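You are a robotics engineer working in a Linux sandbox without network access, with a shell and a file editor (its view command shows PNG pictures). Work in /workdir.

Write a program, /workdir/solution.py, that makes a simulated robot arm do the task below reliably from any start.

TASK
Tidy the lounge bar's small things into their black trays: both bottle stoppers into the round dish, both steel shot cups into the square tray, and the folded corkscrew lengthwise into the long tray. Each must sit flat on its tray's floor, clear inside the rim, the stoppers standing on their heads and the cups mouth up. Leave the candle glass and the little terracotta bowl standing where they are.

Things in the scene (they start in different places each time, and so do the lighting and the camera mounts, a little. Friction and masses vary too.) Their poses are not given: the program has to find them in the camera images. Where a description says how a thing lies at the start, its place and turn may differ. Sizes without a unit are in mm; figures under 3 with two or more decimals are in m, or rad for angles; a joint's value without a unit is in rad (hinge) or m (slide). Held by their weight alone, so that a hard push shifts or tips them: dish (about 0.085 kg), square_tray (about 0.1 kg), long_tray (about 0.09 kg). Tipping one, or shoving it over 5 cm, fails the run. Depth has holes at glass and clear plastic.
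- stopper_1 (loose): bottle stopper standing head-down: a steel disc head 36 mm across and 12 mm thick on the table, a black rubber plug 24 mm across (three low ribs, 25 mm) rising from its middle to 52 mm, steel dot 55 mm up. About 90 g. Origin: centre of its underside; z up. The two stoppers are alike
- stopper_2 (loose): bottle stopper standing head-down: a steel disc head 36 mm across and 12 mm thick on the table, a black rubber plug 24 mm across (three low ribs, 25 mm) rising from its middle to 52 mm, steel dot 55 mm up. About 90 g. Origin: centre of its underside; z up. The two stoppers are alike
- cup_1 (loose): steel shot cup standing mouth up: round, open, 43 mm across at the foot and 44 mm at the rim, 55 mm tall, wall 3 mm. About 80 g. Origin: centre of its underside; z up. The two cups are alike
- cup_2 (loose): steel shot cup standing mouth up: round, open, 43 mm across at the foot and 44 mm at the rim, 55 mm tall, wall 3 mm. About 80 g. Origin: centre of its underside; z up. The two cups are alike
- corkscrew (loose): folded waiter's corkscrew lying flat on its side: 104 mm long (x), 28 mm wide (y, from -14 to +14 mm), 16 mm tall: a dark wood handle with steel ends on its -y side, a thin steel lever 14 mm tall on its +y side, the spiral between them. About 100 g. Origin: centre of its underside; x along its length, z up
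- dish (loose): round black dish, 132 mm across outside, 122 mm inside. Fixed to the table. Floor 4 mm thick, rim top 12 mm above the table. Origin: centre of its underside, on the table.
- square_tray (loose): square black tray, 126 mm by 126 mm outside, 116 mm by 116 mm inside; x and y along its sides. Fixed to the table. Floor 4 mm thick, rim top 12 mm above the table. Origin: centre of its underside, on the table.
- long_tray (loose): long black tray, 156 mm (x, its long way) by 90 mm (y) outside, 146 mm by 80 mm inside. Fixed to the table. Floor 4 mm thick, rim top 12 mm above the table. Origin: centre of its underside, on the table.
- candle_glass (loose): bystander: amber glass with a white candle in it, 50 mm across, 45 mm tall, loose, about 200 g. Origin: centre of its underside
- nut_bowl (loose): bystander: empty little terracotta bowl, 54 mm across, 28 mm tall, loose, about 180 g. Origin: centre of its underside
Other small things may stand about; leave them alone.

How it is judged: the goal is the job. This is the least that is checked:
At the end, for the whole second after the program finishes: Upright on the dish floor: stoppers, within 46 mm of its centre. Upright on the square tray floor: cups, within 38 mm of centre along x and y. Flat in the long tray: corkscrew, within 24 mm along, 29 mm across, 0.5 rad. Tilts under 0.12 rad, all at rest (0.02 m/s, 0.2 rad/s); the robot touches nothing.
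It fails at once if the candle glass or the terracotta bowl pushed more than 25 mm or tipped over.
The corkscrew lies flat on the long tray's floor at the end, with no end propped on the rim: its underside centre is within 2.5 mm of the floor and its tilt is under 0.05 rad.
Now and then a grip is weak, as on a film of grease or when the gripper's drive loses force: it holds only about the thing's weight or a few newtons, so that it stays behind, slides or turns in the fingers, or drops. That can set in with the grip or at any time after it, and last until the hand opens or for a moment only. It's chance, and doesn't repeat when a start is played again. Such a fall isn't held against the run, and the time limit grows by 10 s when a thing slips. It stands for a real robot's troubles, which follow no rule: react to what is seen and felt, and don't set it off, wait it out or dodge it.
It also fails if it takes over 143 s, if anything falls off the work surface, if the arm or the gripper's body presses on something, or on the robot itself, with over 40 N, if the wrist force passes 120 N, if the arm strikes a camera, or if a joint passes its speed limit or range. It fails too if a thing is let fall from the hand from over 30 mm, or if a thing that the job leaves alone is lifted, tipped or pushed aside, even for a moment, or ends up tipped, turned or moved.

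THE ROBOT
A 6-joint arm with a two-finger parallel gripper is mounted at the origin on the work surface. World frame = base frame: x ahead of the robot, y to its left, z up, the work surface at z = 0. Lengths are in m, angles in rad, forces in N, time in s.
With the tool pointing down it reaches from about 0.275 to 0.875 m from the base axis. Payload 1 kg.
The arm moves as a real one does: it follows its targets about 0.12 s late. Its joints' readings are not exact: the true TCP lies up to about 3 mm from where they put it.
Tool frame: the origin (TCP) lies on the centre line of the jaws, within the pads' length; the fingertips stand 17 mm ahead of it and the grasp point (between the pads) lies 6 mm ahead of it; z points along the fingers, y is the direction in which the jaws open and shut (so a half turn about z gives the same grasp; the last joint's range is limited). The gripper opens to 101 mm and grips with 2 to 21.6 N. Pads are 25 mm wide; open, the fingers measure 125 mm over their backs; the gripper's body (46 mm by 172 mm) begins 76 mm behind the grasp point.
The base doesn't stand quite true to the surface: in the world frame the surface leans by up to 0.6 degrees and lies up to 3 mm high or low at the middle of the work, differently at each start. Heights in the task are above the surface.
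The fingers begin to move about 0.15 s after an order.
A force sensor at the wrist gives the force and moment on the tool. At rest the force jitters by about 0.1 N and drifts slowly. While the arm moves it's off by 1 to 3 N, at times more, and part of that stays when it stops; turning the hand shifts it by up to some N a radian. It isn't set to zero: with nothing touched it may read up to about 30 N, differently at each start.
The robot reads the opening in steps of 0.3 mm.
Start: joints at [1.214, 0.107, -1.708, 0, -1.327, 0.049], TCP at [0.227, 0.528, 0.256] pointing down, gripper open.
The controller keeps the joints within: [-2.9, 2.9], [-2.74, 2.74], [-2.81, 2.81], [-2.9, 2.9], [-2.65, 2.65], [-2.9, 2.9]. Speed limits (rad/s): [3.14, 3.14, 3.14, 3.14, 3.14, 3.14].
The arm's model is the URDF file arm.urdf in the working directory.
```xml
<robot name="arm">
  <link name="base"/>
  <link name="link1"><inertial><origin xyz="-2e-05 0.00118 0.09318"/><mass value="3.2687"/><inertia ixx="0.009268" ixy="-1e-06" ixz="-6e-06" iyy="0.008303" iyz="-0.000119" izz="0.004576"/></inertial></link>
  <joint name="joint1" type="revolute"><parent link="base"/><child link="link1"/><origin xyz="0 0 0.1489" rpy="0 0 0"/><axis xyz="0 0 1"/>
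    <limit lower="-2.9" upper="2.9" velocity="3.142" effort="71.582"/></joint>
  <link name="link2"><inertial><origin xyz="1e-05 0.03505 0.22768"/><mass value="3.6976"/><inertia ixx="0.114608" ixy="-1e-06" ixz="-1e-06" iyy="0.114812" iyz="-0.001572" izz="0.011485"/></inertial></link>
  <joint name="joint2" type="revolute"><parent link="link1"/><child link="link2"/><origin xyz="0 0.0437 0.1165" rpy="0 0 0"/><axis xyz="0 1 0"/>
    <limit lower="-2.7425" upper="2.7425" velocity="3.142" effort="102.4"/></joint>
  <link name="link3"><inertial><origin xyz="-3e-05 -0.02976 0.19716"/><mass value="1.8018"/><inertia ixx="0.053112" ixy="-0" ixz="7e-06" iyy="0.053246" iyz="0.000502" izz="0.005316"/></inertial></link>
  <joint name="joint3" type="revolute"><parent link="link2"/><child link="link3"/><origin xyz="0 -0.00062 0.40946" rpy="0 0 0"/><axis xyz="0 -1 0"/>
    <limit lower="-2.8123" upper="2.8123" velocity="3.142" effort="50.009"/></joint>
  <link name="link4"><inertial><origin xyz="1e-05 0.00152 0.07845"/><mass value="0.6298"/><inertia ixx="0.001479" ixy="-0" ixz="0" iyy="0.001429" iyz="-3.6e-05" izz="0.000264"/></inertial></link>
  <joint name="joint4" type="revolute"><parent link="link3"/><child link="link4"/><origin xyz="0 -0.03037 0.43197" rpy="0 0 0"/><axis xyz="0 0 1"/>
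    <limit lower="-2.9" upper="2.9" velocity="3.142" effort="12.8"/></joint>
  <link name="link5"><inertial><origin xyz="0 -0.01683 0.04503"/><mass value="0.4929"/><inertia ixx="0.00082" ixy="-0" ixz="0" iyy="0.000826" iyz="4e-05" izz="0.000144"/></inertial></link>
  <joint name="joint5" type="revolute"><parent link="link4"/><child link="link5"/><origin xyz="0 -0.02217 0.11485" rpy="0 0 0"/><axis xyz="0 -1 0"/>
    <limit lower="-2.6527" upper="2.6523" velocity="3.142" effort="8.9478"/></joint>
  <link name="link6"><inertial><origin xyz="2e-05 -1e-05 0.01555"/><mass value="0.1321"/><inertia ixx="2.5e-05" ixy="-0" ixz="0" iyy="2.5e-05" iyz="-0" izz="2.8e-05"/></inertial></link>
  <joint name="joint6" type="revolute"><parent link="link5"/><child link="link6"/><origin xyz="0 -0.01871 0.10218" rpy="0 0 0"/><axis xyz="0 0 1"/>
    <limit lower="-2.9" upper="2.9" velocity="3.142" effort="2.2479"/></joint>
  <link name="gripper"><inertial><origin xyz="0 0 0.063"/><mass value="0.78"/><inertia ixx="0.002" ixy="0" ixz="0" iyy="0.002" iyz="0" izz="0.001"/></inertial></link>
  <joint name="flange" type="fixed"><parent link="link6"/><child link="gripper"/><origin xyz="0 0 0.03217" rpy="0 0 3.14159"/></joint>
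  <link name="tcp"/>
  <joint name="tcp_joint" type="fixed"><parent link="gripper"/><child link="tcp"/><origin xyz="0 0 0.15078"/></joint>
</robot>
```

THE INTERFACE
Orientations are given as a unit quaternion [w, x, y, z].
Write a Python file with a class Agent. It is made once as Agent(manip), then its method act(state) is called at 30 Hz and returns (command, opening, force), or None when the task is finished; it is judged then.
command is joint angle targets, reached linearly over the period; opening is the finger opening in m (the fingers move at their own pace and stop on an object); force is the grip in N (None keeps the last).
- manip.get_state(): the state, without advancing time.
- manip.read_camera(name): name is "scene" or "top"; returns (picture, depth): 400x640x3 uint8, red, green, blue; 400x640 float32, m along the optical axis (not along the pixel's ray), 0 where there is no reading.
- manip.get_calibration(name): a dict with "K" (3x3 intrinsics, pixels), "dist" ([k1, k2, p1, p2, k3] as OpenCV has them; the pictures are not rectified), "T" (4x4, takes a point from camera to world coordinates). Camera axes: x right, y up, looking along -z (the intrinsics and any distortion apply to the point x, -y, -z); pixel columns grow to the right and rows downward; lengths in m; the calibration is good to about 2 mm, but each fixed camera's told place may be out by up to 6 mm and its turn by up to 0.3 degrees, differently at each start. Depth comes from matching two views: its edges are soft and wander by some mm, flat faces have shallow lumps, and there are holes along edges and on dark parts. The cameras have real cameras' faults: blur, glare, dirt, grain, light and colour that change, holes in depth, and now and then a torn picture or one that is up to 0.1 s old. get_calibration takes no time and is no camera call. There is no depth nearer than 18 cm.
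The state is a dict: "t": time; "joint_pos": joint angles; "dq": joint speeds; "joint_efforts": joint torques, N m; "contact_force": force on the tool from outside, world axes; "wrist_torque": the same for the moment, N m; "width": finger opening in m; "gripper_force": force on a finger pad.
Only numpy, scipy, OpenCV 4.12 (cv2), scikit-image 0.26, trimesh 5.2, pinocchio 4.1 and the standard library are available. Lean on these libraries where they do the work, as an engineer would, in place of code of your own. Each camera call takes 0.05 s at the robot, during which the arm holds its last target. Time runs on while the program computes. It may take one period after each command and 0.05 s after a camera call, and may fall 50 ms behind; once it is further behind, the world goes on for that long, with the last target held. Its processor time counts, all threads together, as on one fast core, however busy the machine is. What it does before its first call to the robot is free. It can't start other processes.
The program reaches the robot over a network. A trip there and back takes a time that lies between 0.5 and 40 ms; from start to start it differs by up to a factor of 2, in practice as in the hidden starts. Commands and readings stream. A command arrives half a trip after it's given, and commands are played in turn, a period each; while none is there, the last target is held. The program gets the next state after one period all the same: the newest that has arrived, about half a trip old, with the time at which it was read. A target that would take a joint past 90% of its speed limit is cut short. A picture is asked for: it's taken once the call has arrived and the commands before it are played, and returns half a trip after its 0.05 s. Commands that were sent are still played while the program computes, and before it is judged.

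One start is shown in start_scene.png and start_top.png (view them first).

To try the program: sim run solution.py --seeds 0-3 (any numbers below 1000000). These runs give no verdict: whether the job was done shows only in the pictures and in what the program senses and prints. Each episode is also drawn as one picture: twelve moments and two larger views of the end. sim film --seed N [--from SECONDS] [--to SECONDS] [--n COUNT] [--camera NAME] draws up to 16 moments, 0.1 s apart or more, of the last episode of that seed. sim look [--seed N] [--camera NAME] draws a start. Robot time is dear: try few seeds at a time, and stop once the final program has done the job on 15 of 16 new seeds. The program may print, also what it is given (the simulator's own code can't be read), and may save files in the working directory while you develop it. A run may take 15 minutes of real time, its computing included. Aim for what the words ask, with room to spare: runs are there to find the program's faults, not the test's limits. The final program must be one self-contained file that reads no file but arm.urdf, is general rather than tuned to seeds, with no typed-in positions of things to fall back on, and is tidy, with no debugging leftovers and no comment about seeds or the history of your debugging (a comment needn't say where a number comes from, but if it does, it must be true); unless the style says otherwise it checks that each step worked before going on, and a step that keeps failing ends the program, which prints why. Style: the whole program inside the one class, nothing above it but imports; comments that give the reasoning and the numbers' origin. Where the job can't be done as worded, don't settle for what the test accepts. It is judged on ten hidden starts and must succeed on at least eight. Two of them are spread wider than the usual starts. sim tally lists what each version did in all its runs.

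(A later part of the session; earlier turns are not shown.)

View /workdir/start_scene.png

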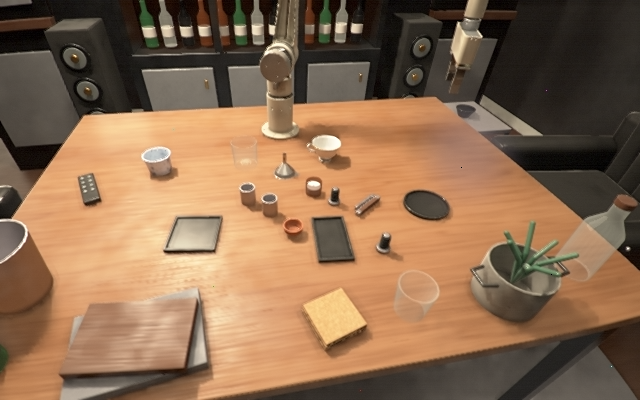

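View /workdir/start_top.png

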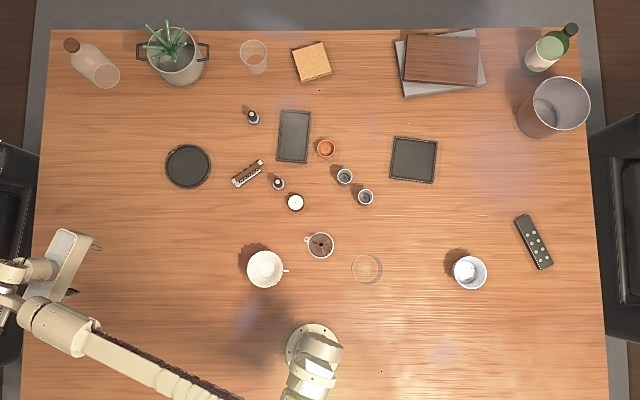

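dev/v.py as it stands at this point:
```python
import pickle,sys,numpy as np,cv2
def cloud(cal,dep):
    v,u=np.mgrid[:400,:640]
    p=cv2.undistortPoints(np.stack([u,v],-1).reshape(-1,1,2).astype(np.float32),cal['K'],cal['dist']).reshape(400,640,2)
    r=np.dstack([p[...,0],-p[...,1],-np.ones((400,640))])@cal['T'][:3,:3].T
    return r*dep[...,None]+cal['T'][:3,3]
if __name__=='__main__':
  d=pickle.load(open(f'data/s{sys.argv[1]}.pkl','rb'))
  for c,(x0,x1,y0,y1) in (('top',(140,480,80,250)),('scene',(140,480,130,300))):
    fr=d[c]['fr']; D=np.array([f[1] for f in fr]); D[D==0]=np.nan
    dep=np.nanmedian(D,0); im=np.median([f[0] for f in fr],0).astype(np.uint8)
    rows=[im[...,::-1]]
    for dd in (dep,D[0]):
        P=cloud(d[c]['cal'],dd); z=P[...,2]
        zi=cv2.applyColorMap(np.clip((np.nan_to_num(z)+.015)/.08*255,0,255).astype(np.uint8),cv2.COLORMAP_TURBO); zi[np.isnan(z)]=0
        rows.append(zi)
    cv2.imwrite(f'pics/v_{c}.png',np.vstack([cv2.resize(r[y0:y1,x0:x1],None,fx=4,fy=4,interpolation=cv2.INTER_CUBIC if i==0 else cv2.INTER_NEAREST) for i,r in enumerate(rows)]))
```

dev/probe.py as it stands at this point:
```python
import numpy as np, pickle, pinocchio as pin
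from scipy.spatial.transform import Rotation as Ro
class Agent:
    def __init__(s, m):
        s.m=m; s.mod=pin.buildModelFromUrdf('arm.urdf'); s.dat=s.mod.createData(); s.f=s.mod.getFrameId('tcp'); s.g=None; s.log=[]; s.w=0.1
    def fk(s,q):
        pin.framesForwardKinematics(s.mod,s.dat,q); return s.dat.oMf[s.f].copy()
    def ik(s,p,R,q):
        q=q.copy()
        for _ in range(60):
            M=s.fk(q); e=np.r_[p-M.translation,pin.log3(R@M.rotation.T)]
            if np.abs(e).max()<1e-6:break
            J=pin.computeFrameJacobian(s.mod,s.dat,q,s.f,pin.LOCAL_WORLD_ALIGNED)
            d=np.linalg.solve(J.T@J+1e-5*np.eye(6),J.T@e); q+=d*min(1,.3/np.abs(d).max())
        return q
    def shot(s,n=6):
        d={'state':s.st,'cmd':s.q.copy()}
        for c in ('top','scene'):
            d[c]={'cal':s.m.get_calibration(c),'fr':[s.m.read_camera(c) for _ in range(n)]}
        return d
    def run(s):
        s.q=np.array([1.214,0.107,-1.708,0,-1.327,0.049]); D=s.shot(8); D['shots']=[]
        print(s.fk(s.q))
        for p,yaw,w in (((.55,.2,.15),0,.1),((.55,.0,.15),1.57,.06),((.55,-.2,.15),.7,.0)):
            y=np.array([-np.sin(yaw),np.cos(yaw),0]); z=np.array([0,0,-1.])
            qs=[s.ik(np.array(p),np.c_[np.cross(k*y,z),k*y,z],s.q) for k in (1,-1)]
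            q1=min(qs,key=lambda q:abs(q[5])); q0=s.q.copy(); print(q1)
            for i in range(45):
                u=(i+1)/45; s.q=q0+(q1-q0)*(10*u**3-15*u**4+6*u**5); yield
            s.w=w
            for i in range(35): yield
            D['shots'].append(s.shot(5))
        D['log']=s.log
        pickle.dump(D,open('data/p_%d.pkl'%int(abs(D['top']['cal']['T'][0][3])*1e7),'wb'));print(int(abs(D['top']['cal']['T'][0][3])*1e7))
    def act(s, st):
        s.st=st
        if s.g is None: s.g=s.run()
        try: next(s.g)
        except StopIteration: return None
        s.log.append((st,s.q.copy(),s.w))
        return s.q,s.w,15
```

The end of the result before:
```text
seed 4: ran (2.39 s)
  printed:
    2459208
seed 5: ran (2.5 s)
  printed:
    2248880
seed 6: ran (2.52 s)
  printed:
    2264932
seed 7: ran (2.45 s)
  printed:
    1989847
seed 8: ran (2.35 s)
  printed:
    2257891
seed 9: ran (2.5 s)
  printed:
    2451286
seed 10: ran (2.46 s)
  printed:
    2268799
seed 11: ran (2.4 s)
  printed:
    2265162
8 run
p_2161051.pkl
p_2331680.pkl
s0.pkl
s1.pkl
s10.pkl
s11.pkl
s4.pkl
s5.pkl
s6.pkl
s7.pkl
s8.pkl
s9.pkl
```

```bash
cd /workdir; ls -la data/p_*; rm data/p_*; python - <<'E'
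s=open('dev/probe.py').read()
s=s.replace("""d[c]={'cal':s.m.get_calibration(c),'fr':[s.m.read_camera(c) for _ in range(n)]}""","""fr=[s.m.read_camera(c) for _ in range(n)]; D=np.sort([f[1] for f in fr],0); k=(D==0).sum(0)
            dep=np.take_along_axis(D,np.minimum((k+n)//2,n-1)[None],0)[0]
            d[c]={'cal':s.m.get_calibration(c),'fr':[(np.median([f[0] for f in fr],0).astype(np.uint8),dep)]}""").replace("shot(8)","shot(7)")
open('dev/probe.py','w').write(s)
E
sim run dev/probe.py --seeds 2-3 | grep -v '^    [ \[-]'; mv data/p_2161051.pkl data/a.pkl; mv data/p_2331680.pkl data/b.pkl
```

View /workdir/pics/film_4_2.png

```text
-rw-r--r-- 1 agent agent 67108864 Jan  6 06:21 data/p_2161051.pkl
-rw-r--r-- 1 agent agent 67108864 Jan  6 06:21 data/p_2331680.pkl
seed 2: ran (12.73 s, 0.05 s of it while the program computed)
  peaks (forces smoothed over 0.04 s; joint_speed as a share of its limit): {'wrist_N': 1.24, 'joint_speed': 0.75}
  printed:
    
    2161051
seed 3: ran (12.32 s, 0.05 s of it while the program computed)
  peaks (forces smoothed over 0.04 s; joint_speed as a share of its limit): {'wrist_N': 1.2, 'joint_speed': 0.75}
  printed:
    
    2331680
seed 2 drawn, picture: /workdir/pics/film_14_2.png
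seed 3 drawn, picture: /workdir/pics/film_14_3.png
2 run
```

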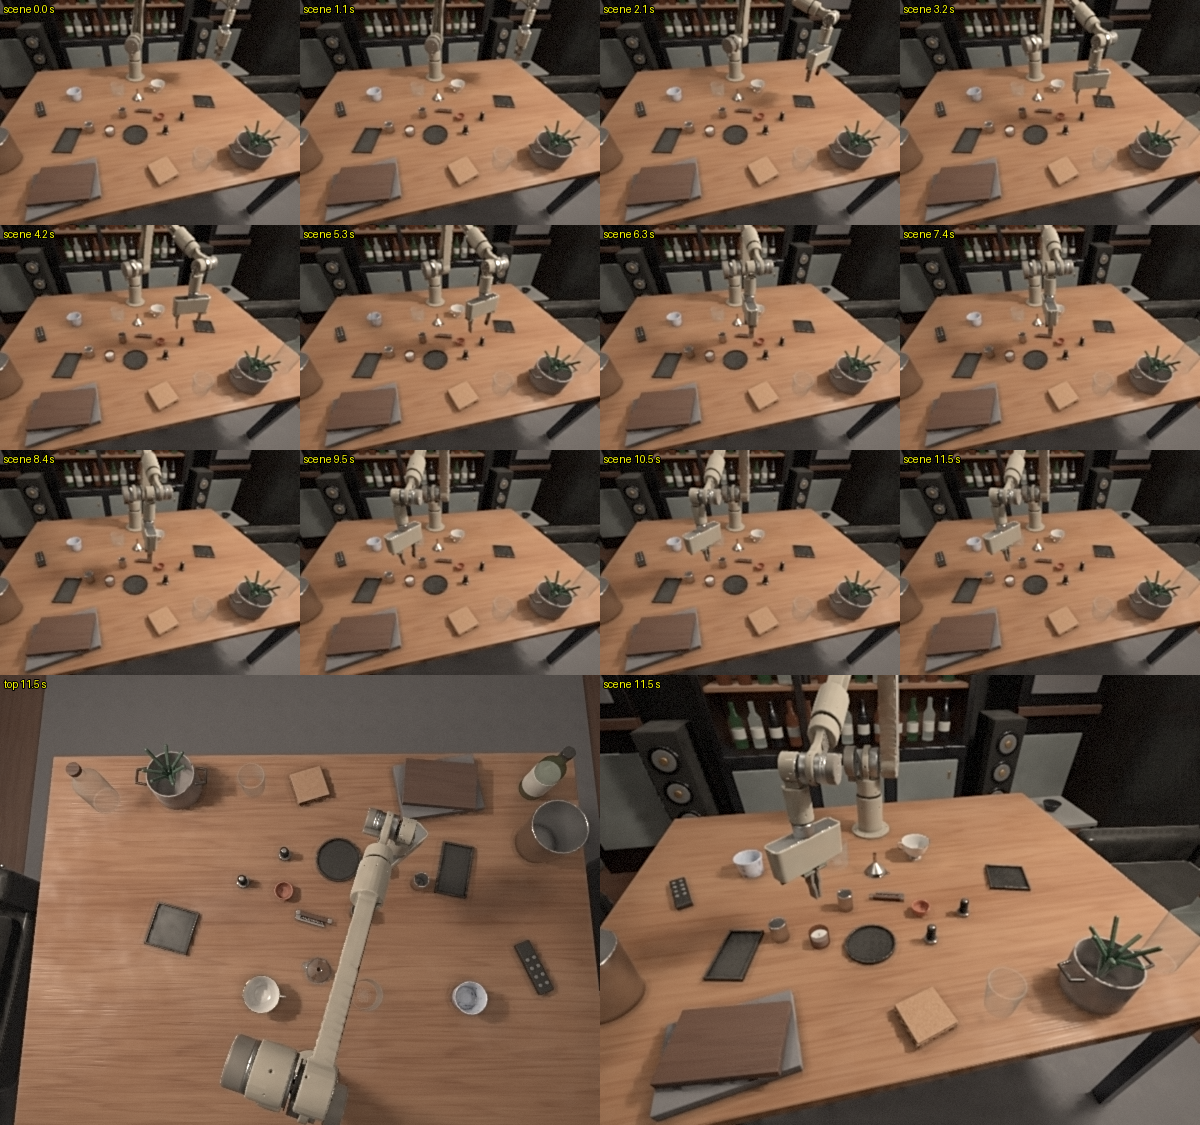

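```bash
cd /workdir; mv data/a.pkl data/s2.pkl; mv data/b.pkl data/s3.pkl; python -c "import matplotlib; print(matplotlib.__version__)"; cat > dev/g.py <<'E'
import sys; sys.path.insert(0,'dev')
import pickle,numpy as np,cv2
from v import cloud
from probe import Agent
np.set_printoptions(precision=4,suppress=True,linewidth=170)
A=Agent(None); rows=[]
for s in (2,3):
    d=pickle.load(open(f'data/s{s}.pkl','rb'))
    for sh in d['shots']:
        M=A.fk(sh['state']['joint_pos']); print(s,sh['state']['joint_pos']-sh['cmd'],(M.translation-A.fk(sh['cmd']).translation)*1e3,sh['state']['width'])
        im=np.zeros((330,1500,3),np.uint8)
        for k in range(3):
            for g in range(-100,101,20):
                cv2.line(im,(int(k*380+190+g*1.6),0),(int(k*380+190+g*1.6),330),(50,50,50) if g else (120,)*3); cv2.line(im,(k*380,int(165+g*1.6)),(k*380+370,int(165+g*1.6)),(50,50,50) if g else (120,)*3)
        for c,col in (('scene',(0,255,0)),('top',(0,128,255))):
            P=(cloud(sh[c]['cal'],sh[c]['fr'][0][1]).reshape(-1,3)-M.translation)@M.rotation*1e3
            P=P[(abs(P[:,0])<60)&(abs(P[:,1])<110)&(P[:,2]>-160)&(P[:,2]<40)]; P[:,2]+=60
            for k,(a,b) in enumerate(((1,2),(0,2),(1,0))):
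                im[(165+P[:,b]*1.6).astype(int),(k*380+190+P[:,a]*1.6).astype(int)]=col
        cal=sh['scene']['cal']; p=np.linalg.inv(cal['T'])@np.r_[M.translation+[0,0,.06],1]; u,v=int(300+326*p[0]/-p[2]),int(206+325*p[1]/p[2])
        im[:,1170:]=cv2.resize(sh['scene']['fr'][0][0][v-55:v+55,u-55:u+55,::-1],(330,330),interpolation=cv2.INTER_CUBIC)
        rows.append(im)
    if s==2:
      for st,q,w in d['log'][30:170:3]:
        print('%.2f'%st['t'],(A.fk(st['joint_pos']).translation-A.fk(q).translation)*1e3,st['contact_force'].round(2),st['wrist_torque'].round(3),round(st['width'],4),w)
cv2.imwrite('pics/g.png',np.vstack(rows))
E
python dev/g.py
```

View /workdir/pics/g.png

```text
2 [ 0.0003  0.     -0.0001  0.0001 -0.      0.    ] [-0.1342  0.177  -0.0535] 0.09996200000000001
2 [-0.0001  0.      0.      0.      0.      0.    ] [ 0.0074 -0.0434 -0.0012] 0.059911000000000006
2 [-0.      0.0003 -0.      0.0001 -0.      0.    ] [-0.0357  0.0188 -0.1656] 0.000331
2.12 [-47.1307  71.3424  17.2217] [  0.03  -2.09 -10.12] [ 0.137  0.012 -0.027] 0.1 0.1
2.22 [-33.9097  61.2514  13.6447] [  0.02  -2.45 -10.21] [ 0.13  -0.027 -0.016] 0.1 0.1
2.32 [-22.1404  45.7838   9.2757] [ 0.19 -3.36 -9.89] [ 0.096 -0.029 -0.018] 0.1 0.1
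2.42 [-12.7331  27.9742   4.7502] [-1.23 -3.15 -9.43] [ 0.068 -0.05  -0.006] 0.1 0.1
2.52 [-5.9163 11.719   0.8417] [-0.54 -3.88 -9.29] [ 0.09  -0.033 -0.005] 0.1 0.1
2.62 [-1.9909  1.7119 -1.3196] [-0.75 -3.46 -9.51] [ 0.077 -0.043  0.004] 0.1 0.1
2.72 [-0.5126 -0.0697 -0.9231] [-0.92 -2.97 -9.3 ] [ 0.148 -0.009 -0.001] 0.1 0.1
2.82 [-0.6574  0.2762 -1.0374] [-1.08 -2.81 -9.38] [ 0.172 -0.003 -0.006] 0.1 0.1
2.92 [-0.5669  0.0826 -1.0245] [-0.85 -2.76 -9.38] [ 0.143 -0.021 -0.012] 0.1 0.1
3.02 [-0.3857  0.2573 -0.4344] [-0.91 -2.8  -9.46] [ 0.151 -0.005 -0.024] 0.1 0.1
3.12 [-0.5372  0.2112 -0.5455] [-0.92 -2.81 -9.35] [ 0.153  0.018 -0.026] 0.1 0.1
3.22 [-0.362   0.1823 -0.3024] [-0.94 -3.02 -9.23] [ 0.138  0.009 -0.015] 0.1 0.1
3.32 [-0.4665  0.284  -0.3173] [-1.   -2.83 -9.19] [ 0.159  0.015 -0.014] 0.1 0.1
3.42 [-0.4048  0.1686 -0.3054] [-0.8  -2.96 -9.39] [ 0.134  0.015 -0.012] 0.1 0.1
3.52 [-0.4014  0.2773 -0.2594] [-0.69 -2.68 -9.26] [0.154 0.007 0.011] 0.1 0.1
3.62 [-0.3023  0.2614 -0.1753] [-0.92 -2.86 -9.16] [ 0.152 -0.012 -0.004] 0.1 0.1
3.72 [-0.1772  0.2612 -0.063 ] [-0.94 -2.97 -9.17] [ 0.145 -0.012 -0.013] 0.1 0.1
4.59 [-0.0389  0.1548 -0.0014] [-0.93 -2.89 -9.22] [ 0.17  -0.019 -0.013] 0.1 0.1
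4.69 [-0.4259  2.3298 -0.0164] [-0.75 -2.84 -9.06] [ 0.148 -0.007  0.011] 0.1 0.1
4.79 [-1.2941  8.0128  0.0604] [-0.76 -2.34 -9.32] [ 0.165  0.003 -0.013] 0.1 0.1
4.89 [-1.7069 16.1488  0.7371] [-0.83 -2.74 -9.23] [ 0.187 -0.003 -0.031] 0.1 0.1
4.99 [-2.1661 24.8374  1.2213] [ -1.33  -2.5  -10.15] [ 0.187  0.023 -0.008] 0.1 0.1
5.09 [-2.3577 32.5268  1.0728] [ -0.62  -2.7  -10.36] [ 0.165  0.02  -0.007] 0.1 0.1
5.19 [-1.4694 38.415   1.212 ] [ -0.35  -2.46 -10.2 ] [ 0.17   0.02  -0.035] 0.1 0.1
5.29 [ 0.1332 41.6467  1.3911] [ -0.78  -1.95 -10.  ] [ 0.168  0.061 -0.021] 0.1 0.1
5.39 [ 1.9953 41.8537  1.5218] [-0.84 -1.36 -9.8 ] [ 0.123  0.072 -0.03 ] 0.1 0.1
5.49 [ 3.6888 39.0787  1.6872] [-0.9  -2.31 -9.48] [ 0.104  0.115 -0.032] 0.1 0.1
5.59 [ 4.7146 33.7143  1.8003] [-1.07 -1.58 -8.97] [ 0.08   0.144 -0.017] 0.1 0.1
5.69 [ 4.869  26.4441  1.8582] [ 0.25 -2.5  -9.69] [ 0.022  0.14  -0.025] 0.1 0.1
5.79 [ 4.2328 18.2037  1.88  ] [-0.09 -2.3  -9.67] [ 0.014  0.158 -0.025] 0.1 0.1
5.89 [ 3.123  10.158   1.8648] [ 0.03 -3.34 -9.16] [ 0.004  0.182 -0.013] 0.1 0.1
5.99 [2.0297 3.7112 1.839 ] [-0.34 -2.5  -9.43] [-0.007  0.143 -0.046] 0.1 0.1
6.09 [1.4329 0.4023 1.8234] [-0.58 -2.34 -9.27] [-0.021  0.152 -0.046] 0.1 0.06
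6.19 [ 1.1242 -0.1097  1.5173] [-0.29 -2.09 -9.17] [ 0.022  0.163 -0.021] 0.1 0.06
6.29 [ 0.5873 -0.0998  1.0146] [-0.26 -2.17 -9.29] [-0.001  0.146 -0.03 ] 0.096 0.06
6.39 [ 0.4424 -0.0861  0.8758] [-0.11 -2.22 -9.42] [ 0.022  0.153 -0.045] 0.0834 0.06
6.49 [ 0.3083 -0.146   0.7326] [-0.17 -2.28 -9.16] [ 0.005  0.164 -0.035] 0.0692 0.06
6.59 [ 0.1976 -0.0646  0.5104] [-0.2  -2.18 -9.29] [ 0.015  0.15  -0.053] 0.0612 0.06
6.69 [ 0.0869 -0.0886  0.2698] [-0.24 -2.26 -9.41] [ 0.024  0.153 -0.038] 0.0602 0.06
6.79 [ 0.0413 -0.0744  0.1329] [-0.11 -2.12 -9.37] [ 0.005  0.166 -0.036] 0.0599 0.06
6.89 [ 0.0289 -0.0607  0.0647] [ 0.02 -2.2  -9.22] [ 0.009  0.148 -0.021] 0.0599 0.06
6.99 [ 0.0172 -0.0821  0.0242] [-0.24 -2.27 -9.2 ] [ 0.018  0.163 -0.04 ] 0.0599 0.06
7.09 [ 0.0089 -0.0401  0.0038] [-0.17 -2.19 -9.39] [ 0.015  0.15  -0.033] 0.0599 0.06
7.19 [ 0.0089 -0.0549 -0.0001] [-0.01 -2.26 -9.29] [ 0.011  0.149 -0.053] 0.0599 0.06
8.06 [-0.0918  0.4642 -0.0097] [-0.22 -2.25 -9.27] [ 0.025  0.156 -0.014] 0.0599 0.06
8.16 [-0.6659  3.6367 -0.0315] [-0.16 -2.06 -9.3 ] [ 0.018  0.131 -0.038] 0.0599 0.06
8.26 [-1.9447 10.349  -0.308 ] [-0.23 -1.64 -9.4 ] [ 0.058  0.149 -0.028] 0.0599 0.06
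3 [ 0.0003 -0.     -0.      0.0002  0.      0.    ] [-0.0832  0.2259  0.0069] 0.09996200000000001
3 [-0.0001  0.      0.     -0.      0.      0.    ] [ 0.0324 -0.0385  0.0176] 0.059911000000000006
3 [-0.      0.0003 -0.      0.     -0.      0.    ] [-0.0391  0.0066 -0.164 ] 0.000331
Traceback (most recent call last):
  File "<string>", line 1, in <module>
    import matplotlib; print(matplotlib.__version__)
    ^^^^^^^^^^^^^^^^^
ModuleNotFoundError: No module named 'matplotlib'
```

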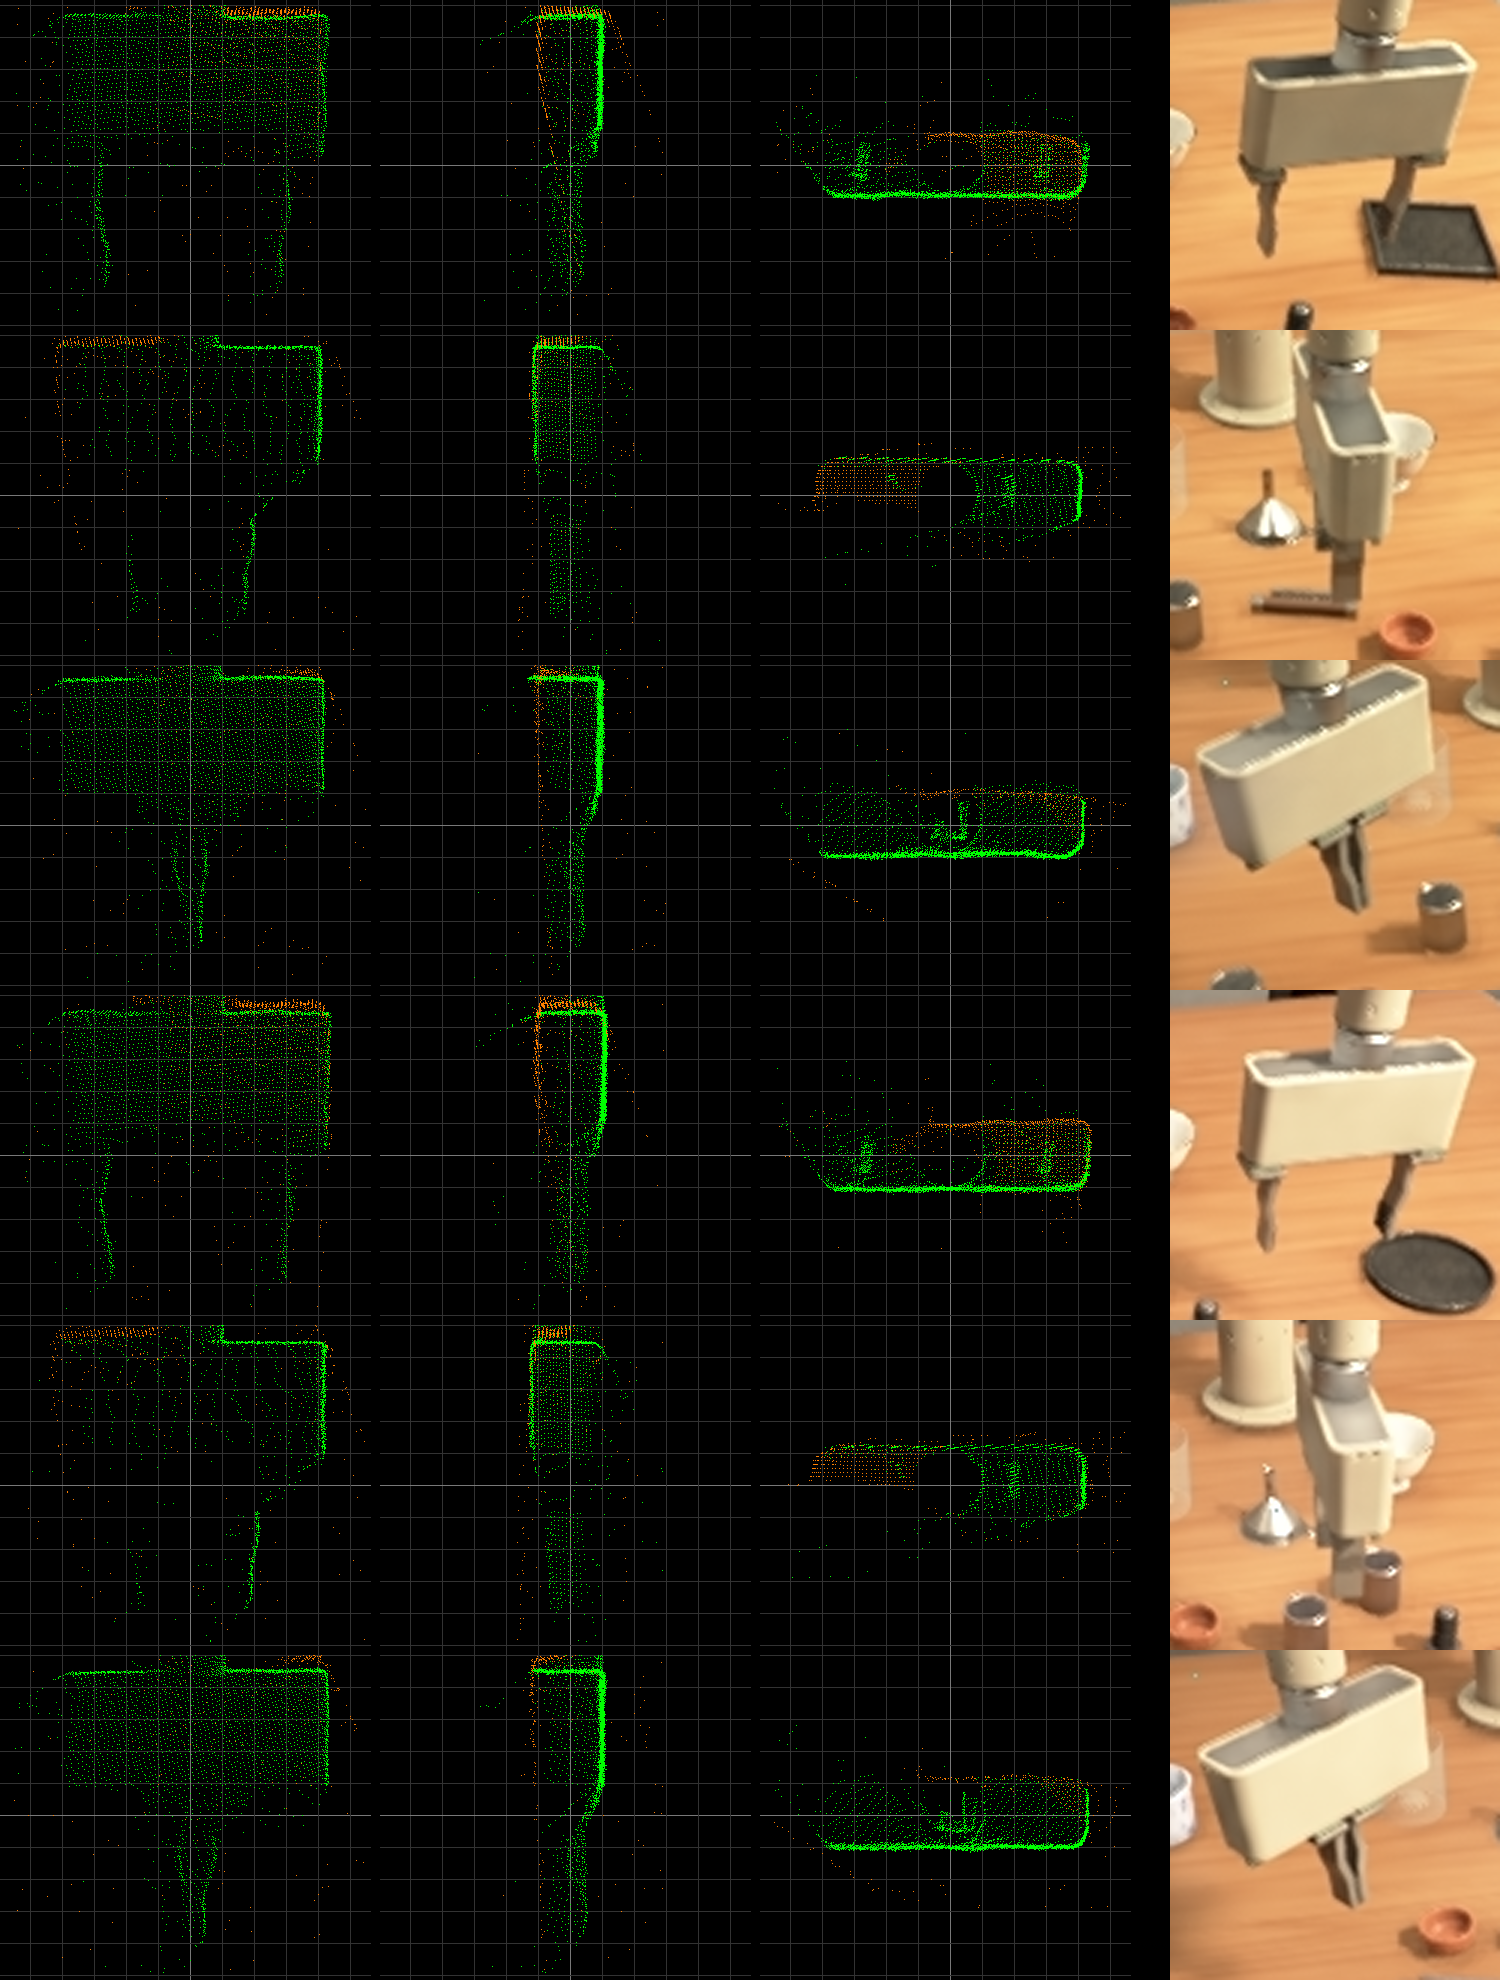

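```bash
cd /workdir; cat > dev/g2.py <<'E'
import sys; sys.path.insert(0,'dev')
import pickle,numpy as np,cv2
from v import cloud
from probe import Agent
from scipy.optimize import least_squares
np.set_printoptions(precision=2,suppress=True,linewidth=170)
A=Agent(None); V=[]
for i,s in enumerate((2,3)):
    d=pickle.load(open(f'data/s{s}.pkl','rb'))
    for sh in d['shots']:
        M=A.fk(sh['state']['joint_pos'])
        P=(cloud(sh['scene']['cal'],sh['scene']['fr'][0][1]).reshape(-1,3)-M.translation)@M.rotation*1e3
        P=P[(abs(P[:,0])<40)&(abs(P[:,1])<100)&(P[:,2]>-165)&(P[:,2]<-90)&((abs(P[:,1])>35)|(P[:,2]>-135))]
        V.append((i,P,M.rotation))
def sdf(P,g):
    hx,hy,zt,r=g
    q=abs(P[:,:2])-[hx-r,hy-r]
    return np.maximum(np.linalg.norm(np.maximum(q,0),axis=1)+np.minimum(q.max(1),0)-r,zt-P[:,2])
r=least_squares(lambda x:np.concatenate([sdf(P-x[3+3*i:6+3*i]@R,(x[0],x[1],-150.8,x[2])) for i,P,R in V]),[21,83,8]+[0]*6,loss='cauchy',f_scale=1)
print(r.x); g=(r.x[0],r.x[1],-150.8,r.x[2])
for i,P,R in V:
    r=least_squares(lambda x:sdf(P-x@R,g),[0,0,0],loss='cauchy'); print(i,r.x,len(P),np.mean(abs(r.fun)<2))
E
python dev/g2.py
cat > dev/m.py <<'E'
import sys; sys.path.insert(0,'dev')
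import pickle,numpy as np,cv2,time
np.set_printoptions(precision=4,suppress=True,linewidth=170)
C=.002; O=np.array([.15,-.7]); S=(375,700)
def himg(v):
    cal=v['cal']; K=cal['K']; T=cal['T']; n=len(v['fr'])
    D=np.sort([f[1] for f in v['fr']],0); k=(D==0).sum(0)
    dep=np.take_along_axis(D,np.minimum((k+n)//2,n-1)[None],0)[0]; dep[dep==0]=np.nan
    mx,my=cv2.initUndistortRectifyMap(K,cal['dist'],None,K,(640,400),cv2.CV_32FC1)
    dep=cv2.remap(dep,mx,my,cv2.INTER_LINEAR,borderValue=np.nan)
    B=T[:3,:3]@np.diag([1,-1,-1])@np.linalg.inv(K); vv,u=np.mgrid[:400,:640]
    P=(np.dstack([u,vv,u*0+1])@B.T)*dep[...,None]+T[:3,3]
    Q=P[::3,::3].reshape(-1,3); Q=Q[(Q[:,0]>.3)&(Q[:,0]<.8)&(abs(Q[:,1])<.5)&(abs(Q[:,2])<.03)]
    A=np.c_[Q[:,:2],np.ones(len(Q))]; ok=np.ones(len(Q),bool)
    for t in (.01,.005,.003,.003):
        pl=np.linalg.lstsq(A[ok],Q[ok,2])[0]; ok=abs(A@pl-Q[:,2])<t
    print(pl[:2],pl@[.55,0,1],end=' ')
    return np.nan_to_num(P[...,2]-P[...,:2]@pl[:2]-pl[2],nan=.3).astype(np.float32),pl,np.linalg.inv(B),T[:3,3]
def warp(v,z):
    H,pl,Bi,c=v
    G=np.array([[0,C,O[0]],[C,0,O[1]],[0,0,1]]); W=np.vstack([G[:2],pl@G+[0,0,z]]); W[:,2]-=c
    return cv2.warpPerspective(H,Bi@W,S[::-1],flags=cv2.INTER_LINEAR|cv2.WARP_INVERSE_MAP,borderValue=.3)
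out=[]
for s in range(12):
    d=pickle.load(open(f'data/s{s}.pkl','rb')); t=time.process_time()
    V=[himg(d[c]) for c in ('top','scene')]
    L=np.r_[np.arange(0,.072,.003),np.arange(.072,.23,.01)]; E=np.zeros(S,np.float32)
    for a,b in zip(L,L[1:]):
        m=np.minimum(*[warp(v,(a+b)/2) for v in V]); np.copyto(E,np.minimum(m,b),where=m>=a)
    print(time.process_time()-t)
    out.append(cv2.applyColorMap(np.clip(E/.07*255,0,255).astype(np.uint8),cv2.COLORMAP_TURBO)[:,50:650])
cv2.imwrite('pics/m.png',np.vstack([np.hstack(out[i:i+3]) for i in range(0,12,3)]))
cv2.imwrite('pics/m2.png',cv2.resize(np.vstack([o[100:300,100:500] for o in out[:2]]),None,fx=4,fy=4,interpolation=0))
E
python dev/m.py
```

View /workdir/pics/m.png

View /workdir/pics/m2.png

```text
[21.47 83.97 11.72 -2.52 -0.87  1.35 -0.05 -2.19 -1.5 ]
0 [-2.39 -0.63  2.15] 1892 0.9466173361522199
0 [-2.54 -0.48  1.49] 1030 0.9689320388349515
0 [-2.62 -1.11  0.71] 2236 0.9449910554561717
1 [-0.09 -2.2  -1.77] 1826 0.952354874041621
1 [-0.22 -2.28 -1.75] 990 0.9606060606060606
1 [ 0.12 -2.26 -1.09] 2090 0.9732057416267943
[-0.0035  0.0045] 0.004828597873763972 [-0.0022  0.0093] 0.008227956971049721 0.45862247799999994
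[-0.0087  0.0039] -0.007388408407073967 [-0.0073  0.0011] -0.0038189640709446232 0.47738267600000006
[0.0007 0.0076] 0.0030470776233110734 [-0.0008  0.0105] -0.0006434955468421047 0.383668943
[ 0.0091 -0.0016] 0.0015131698295787971 [0.0105 0.0009] -0.004935379676948839 0.43226796700000003
[-0.0072 -0.0004] -0.0097149364783299 [-0.0104 -0.0022] 0.007129687282819847 0.45175075499999995
[-0.0001  0.0087] -0.004441047602327914 [-0.0019  0.0061] -0.0006281539636449364 0.46279167600000015
[-0.0067 -0.0012] 0.0064003693919661726 [-0.0066  0.003 ] 0.003266323359915421 0.43321659199999996
[0.0084 0.0066] -0.0008578461560392924 [0.002  0.0089] 0.0019564936939917713 0.43289244199999954
[-0.004  -0.0027] -0.006069566053452087 [-0.0004 -0.0048] -0.004707776052988929 0.40696908099999973
[-0.0051 -0.0051] -0.005154906192446868 [-0.0065  0.0002] -0.00230539173076453 0.4133109929999996
[-0.0093  0.0081] -0.0018329550627530864 [-0.0057  0.0069] 0.0024059008417053676 0.3998205110000006
[ 0.0014 -0.0037] -0.003048073487299599 [ 0.0013 -0.0045] -0.0014964421008219495 0.4440741680000002
```

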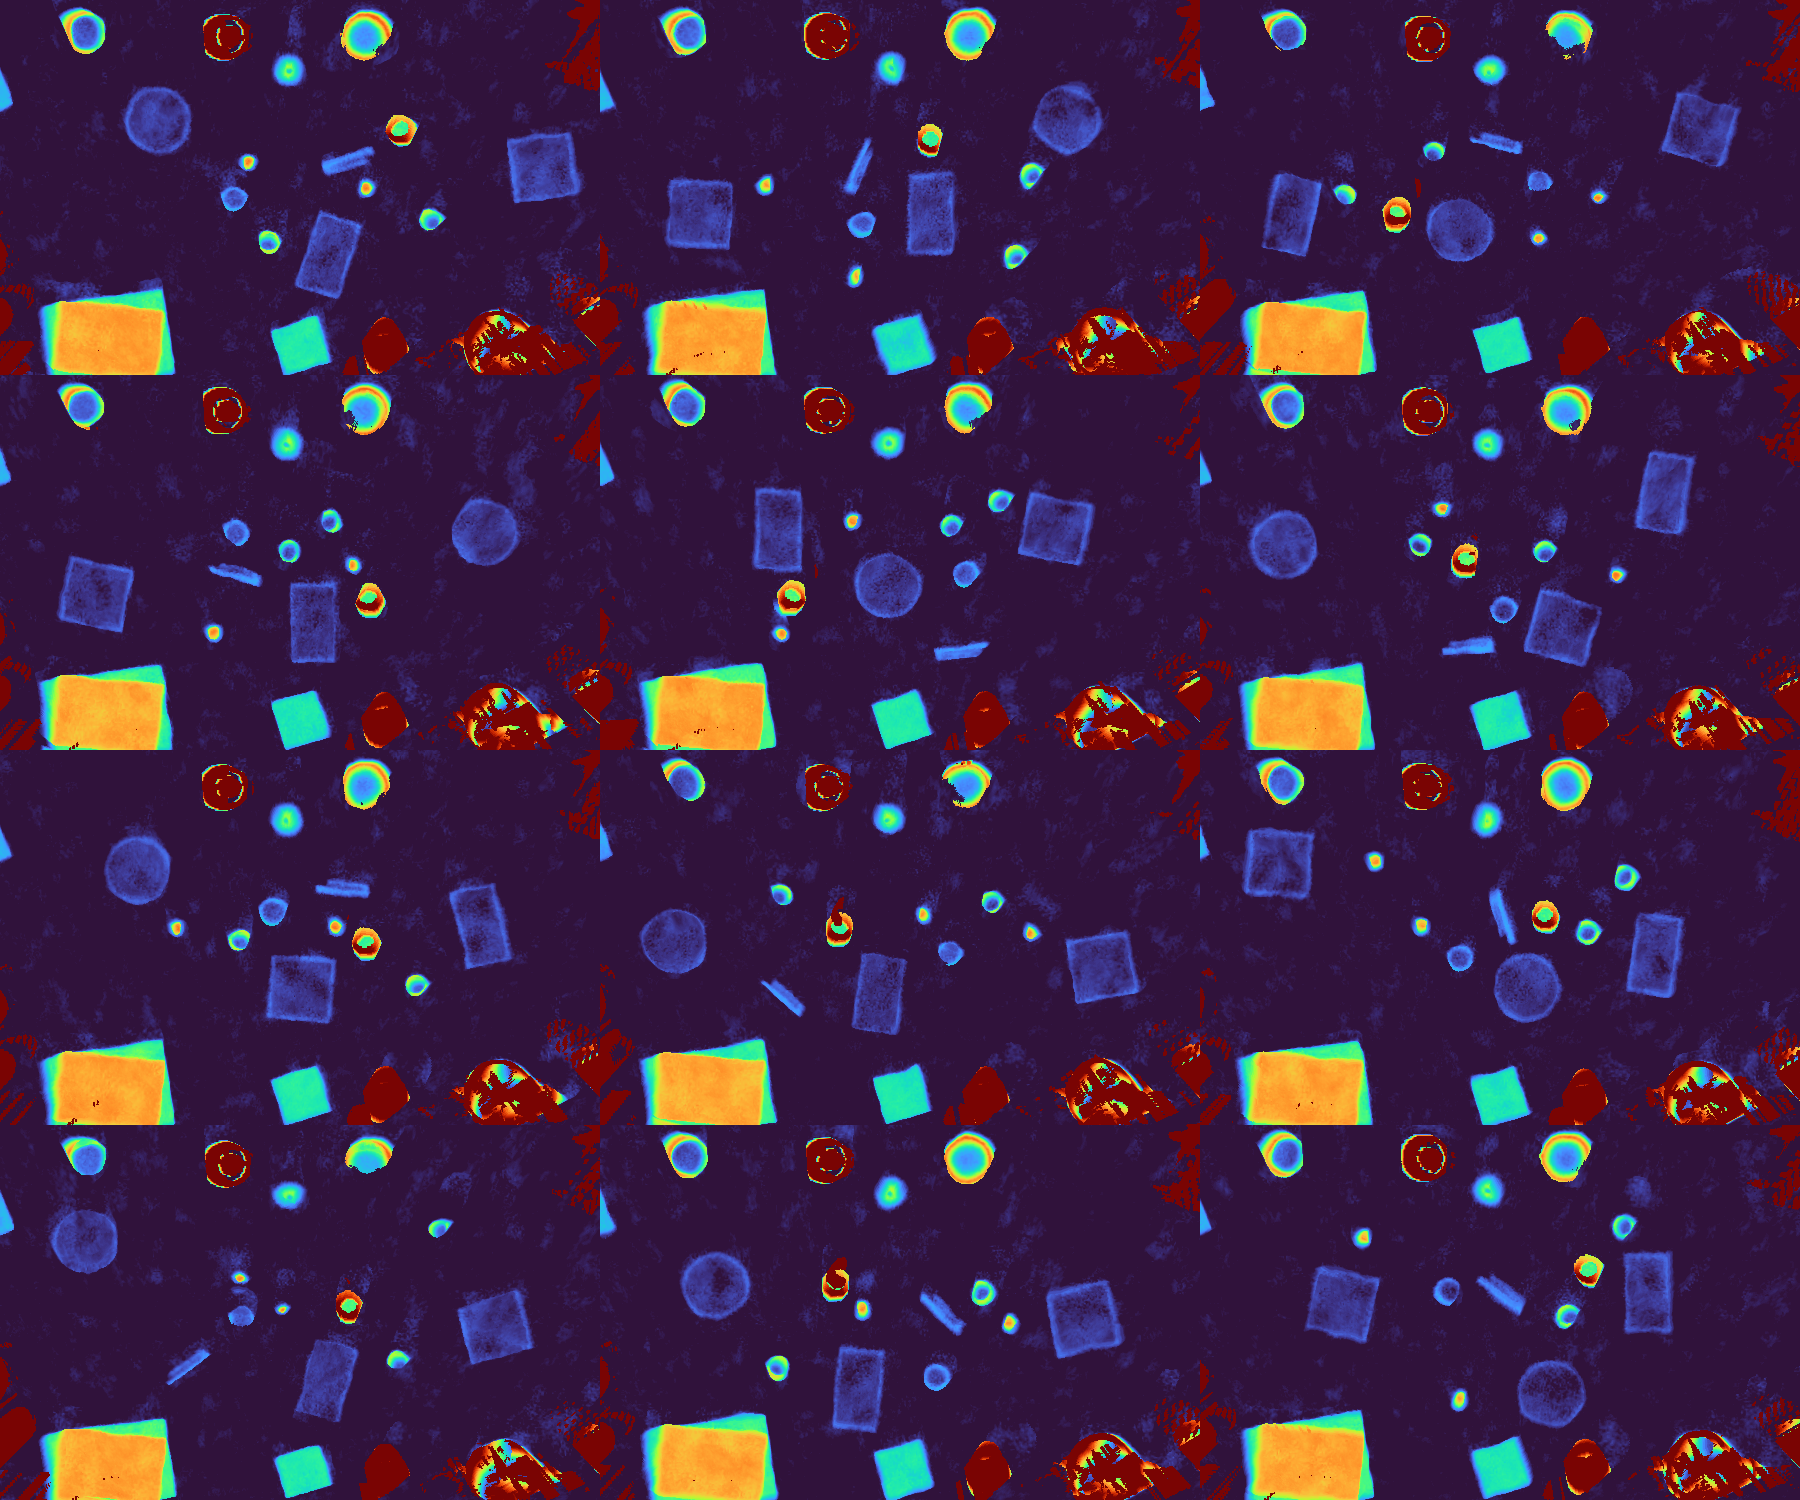

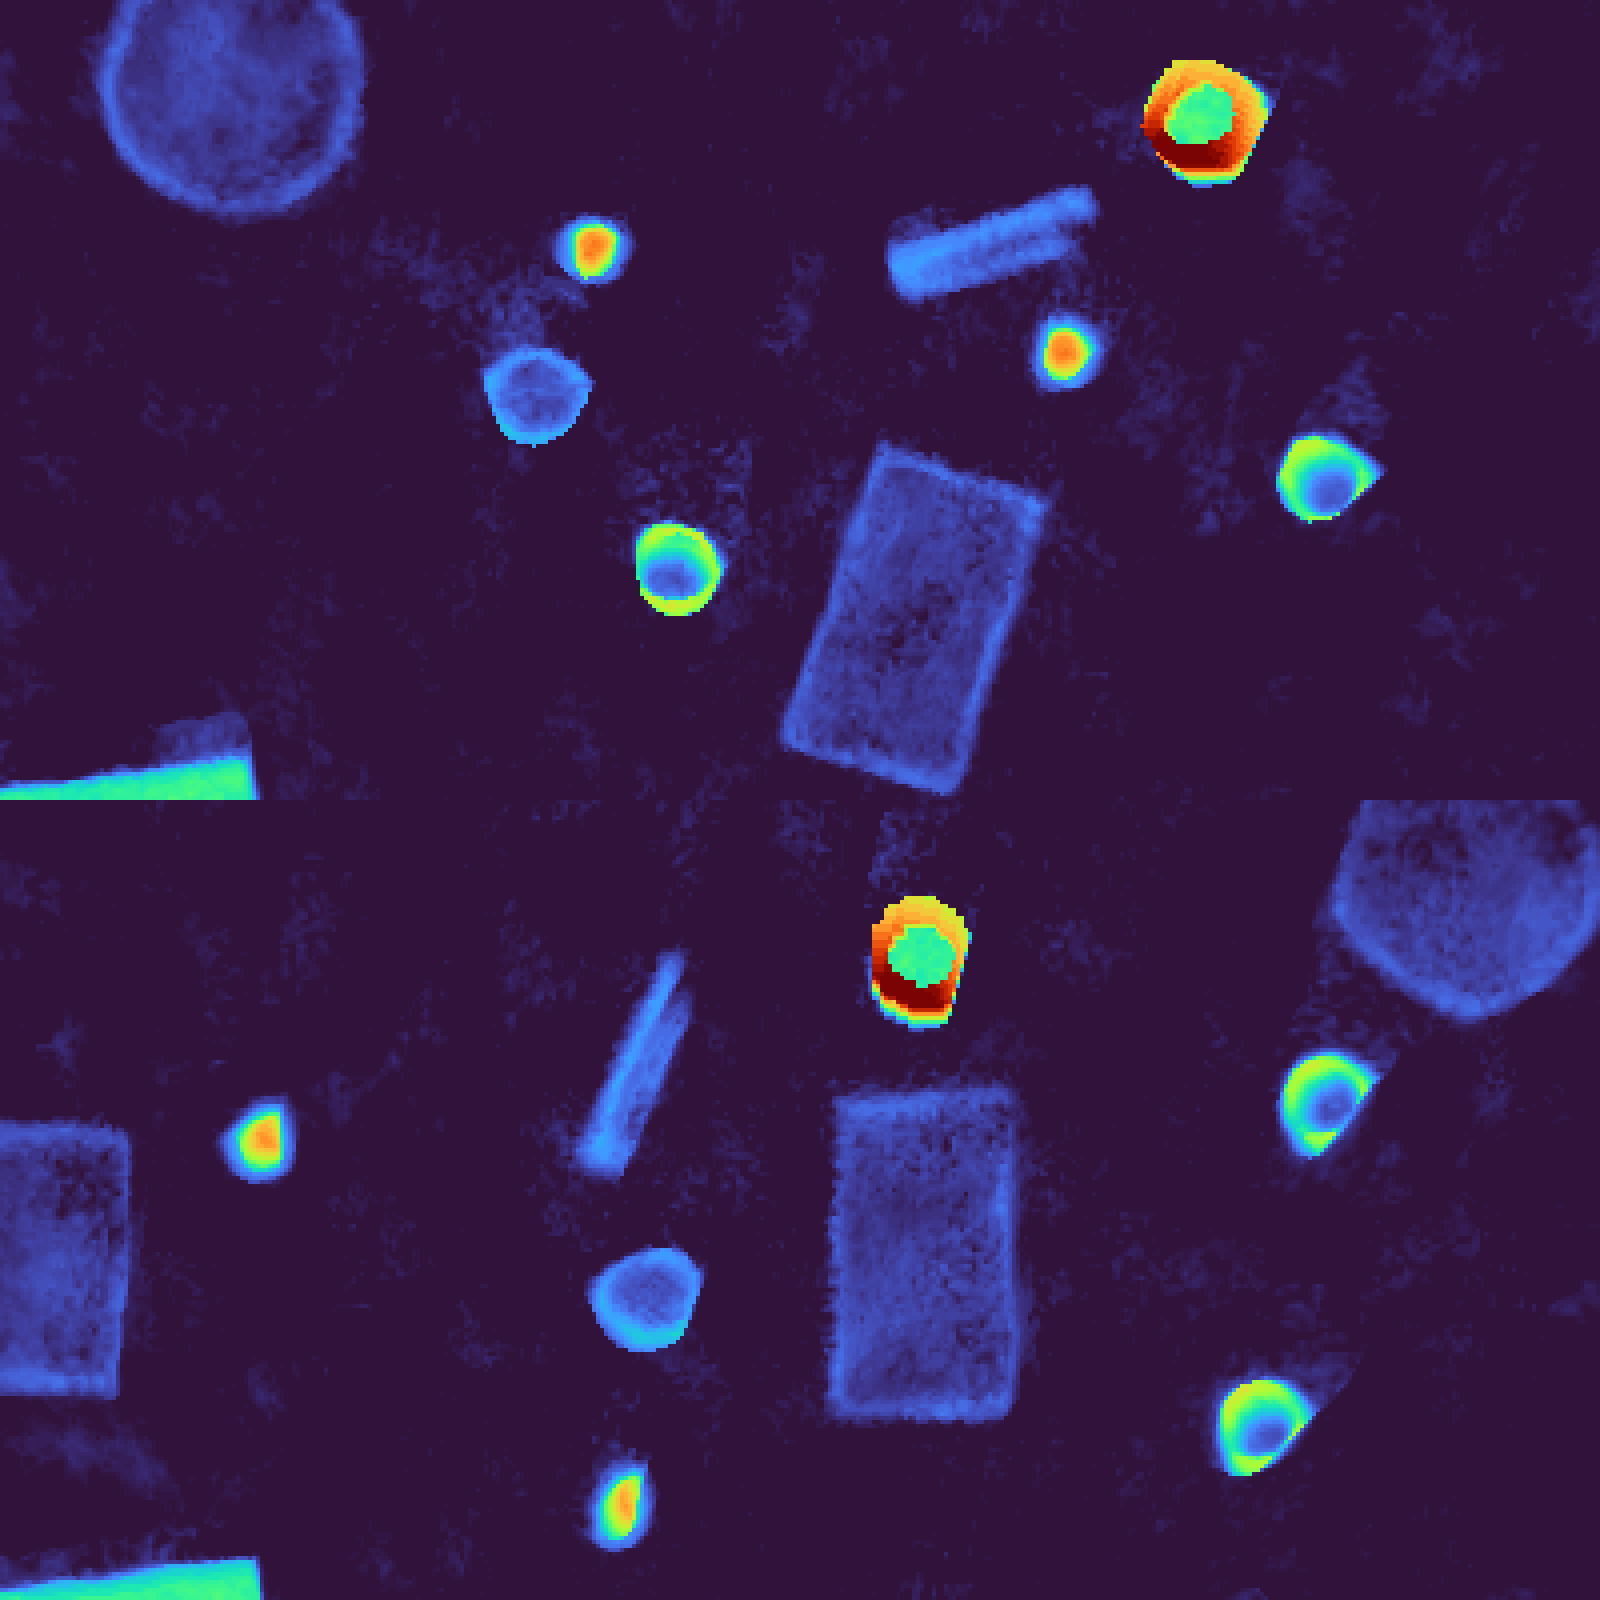

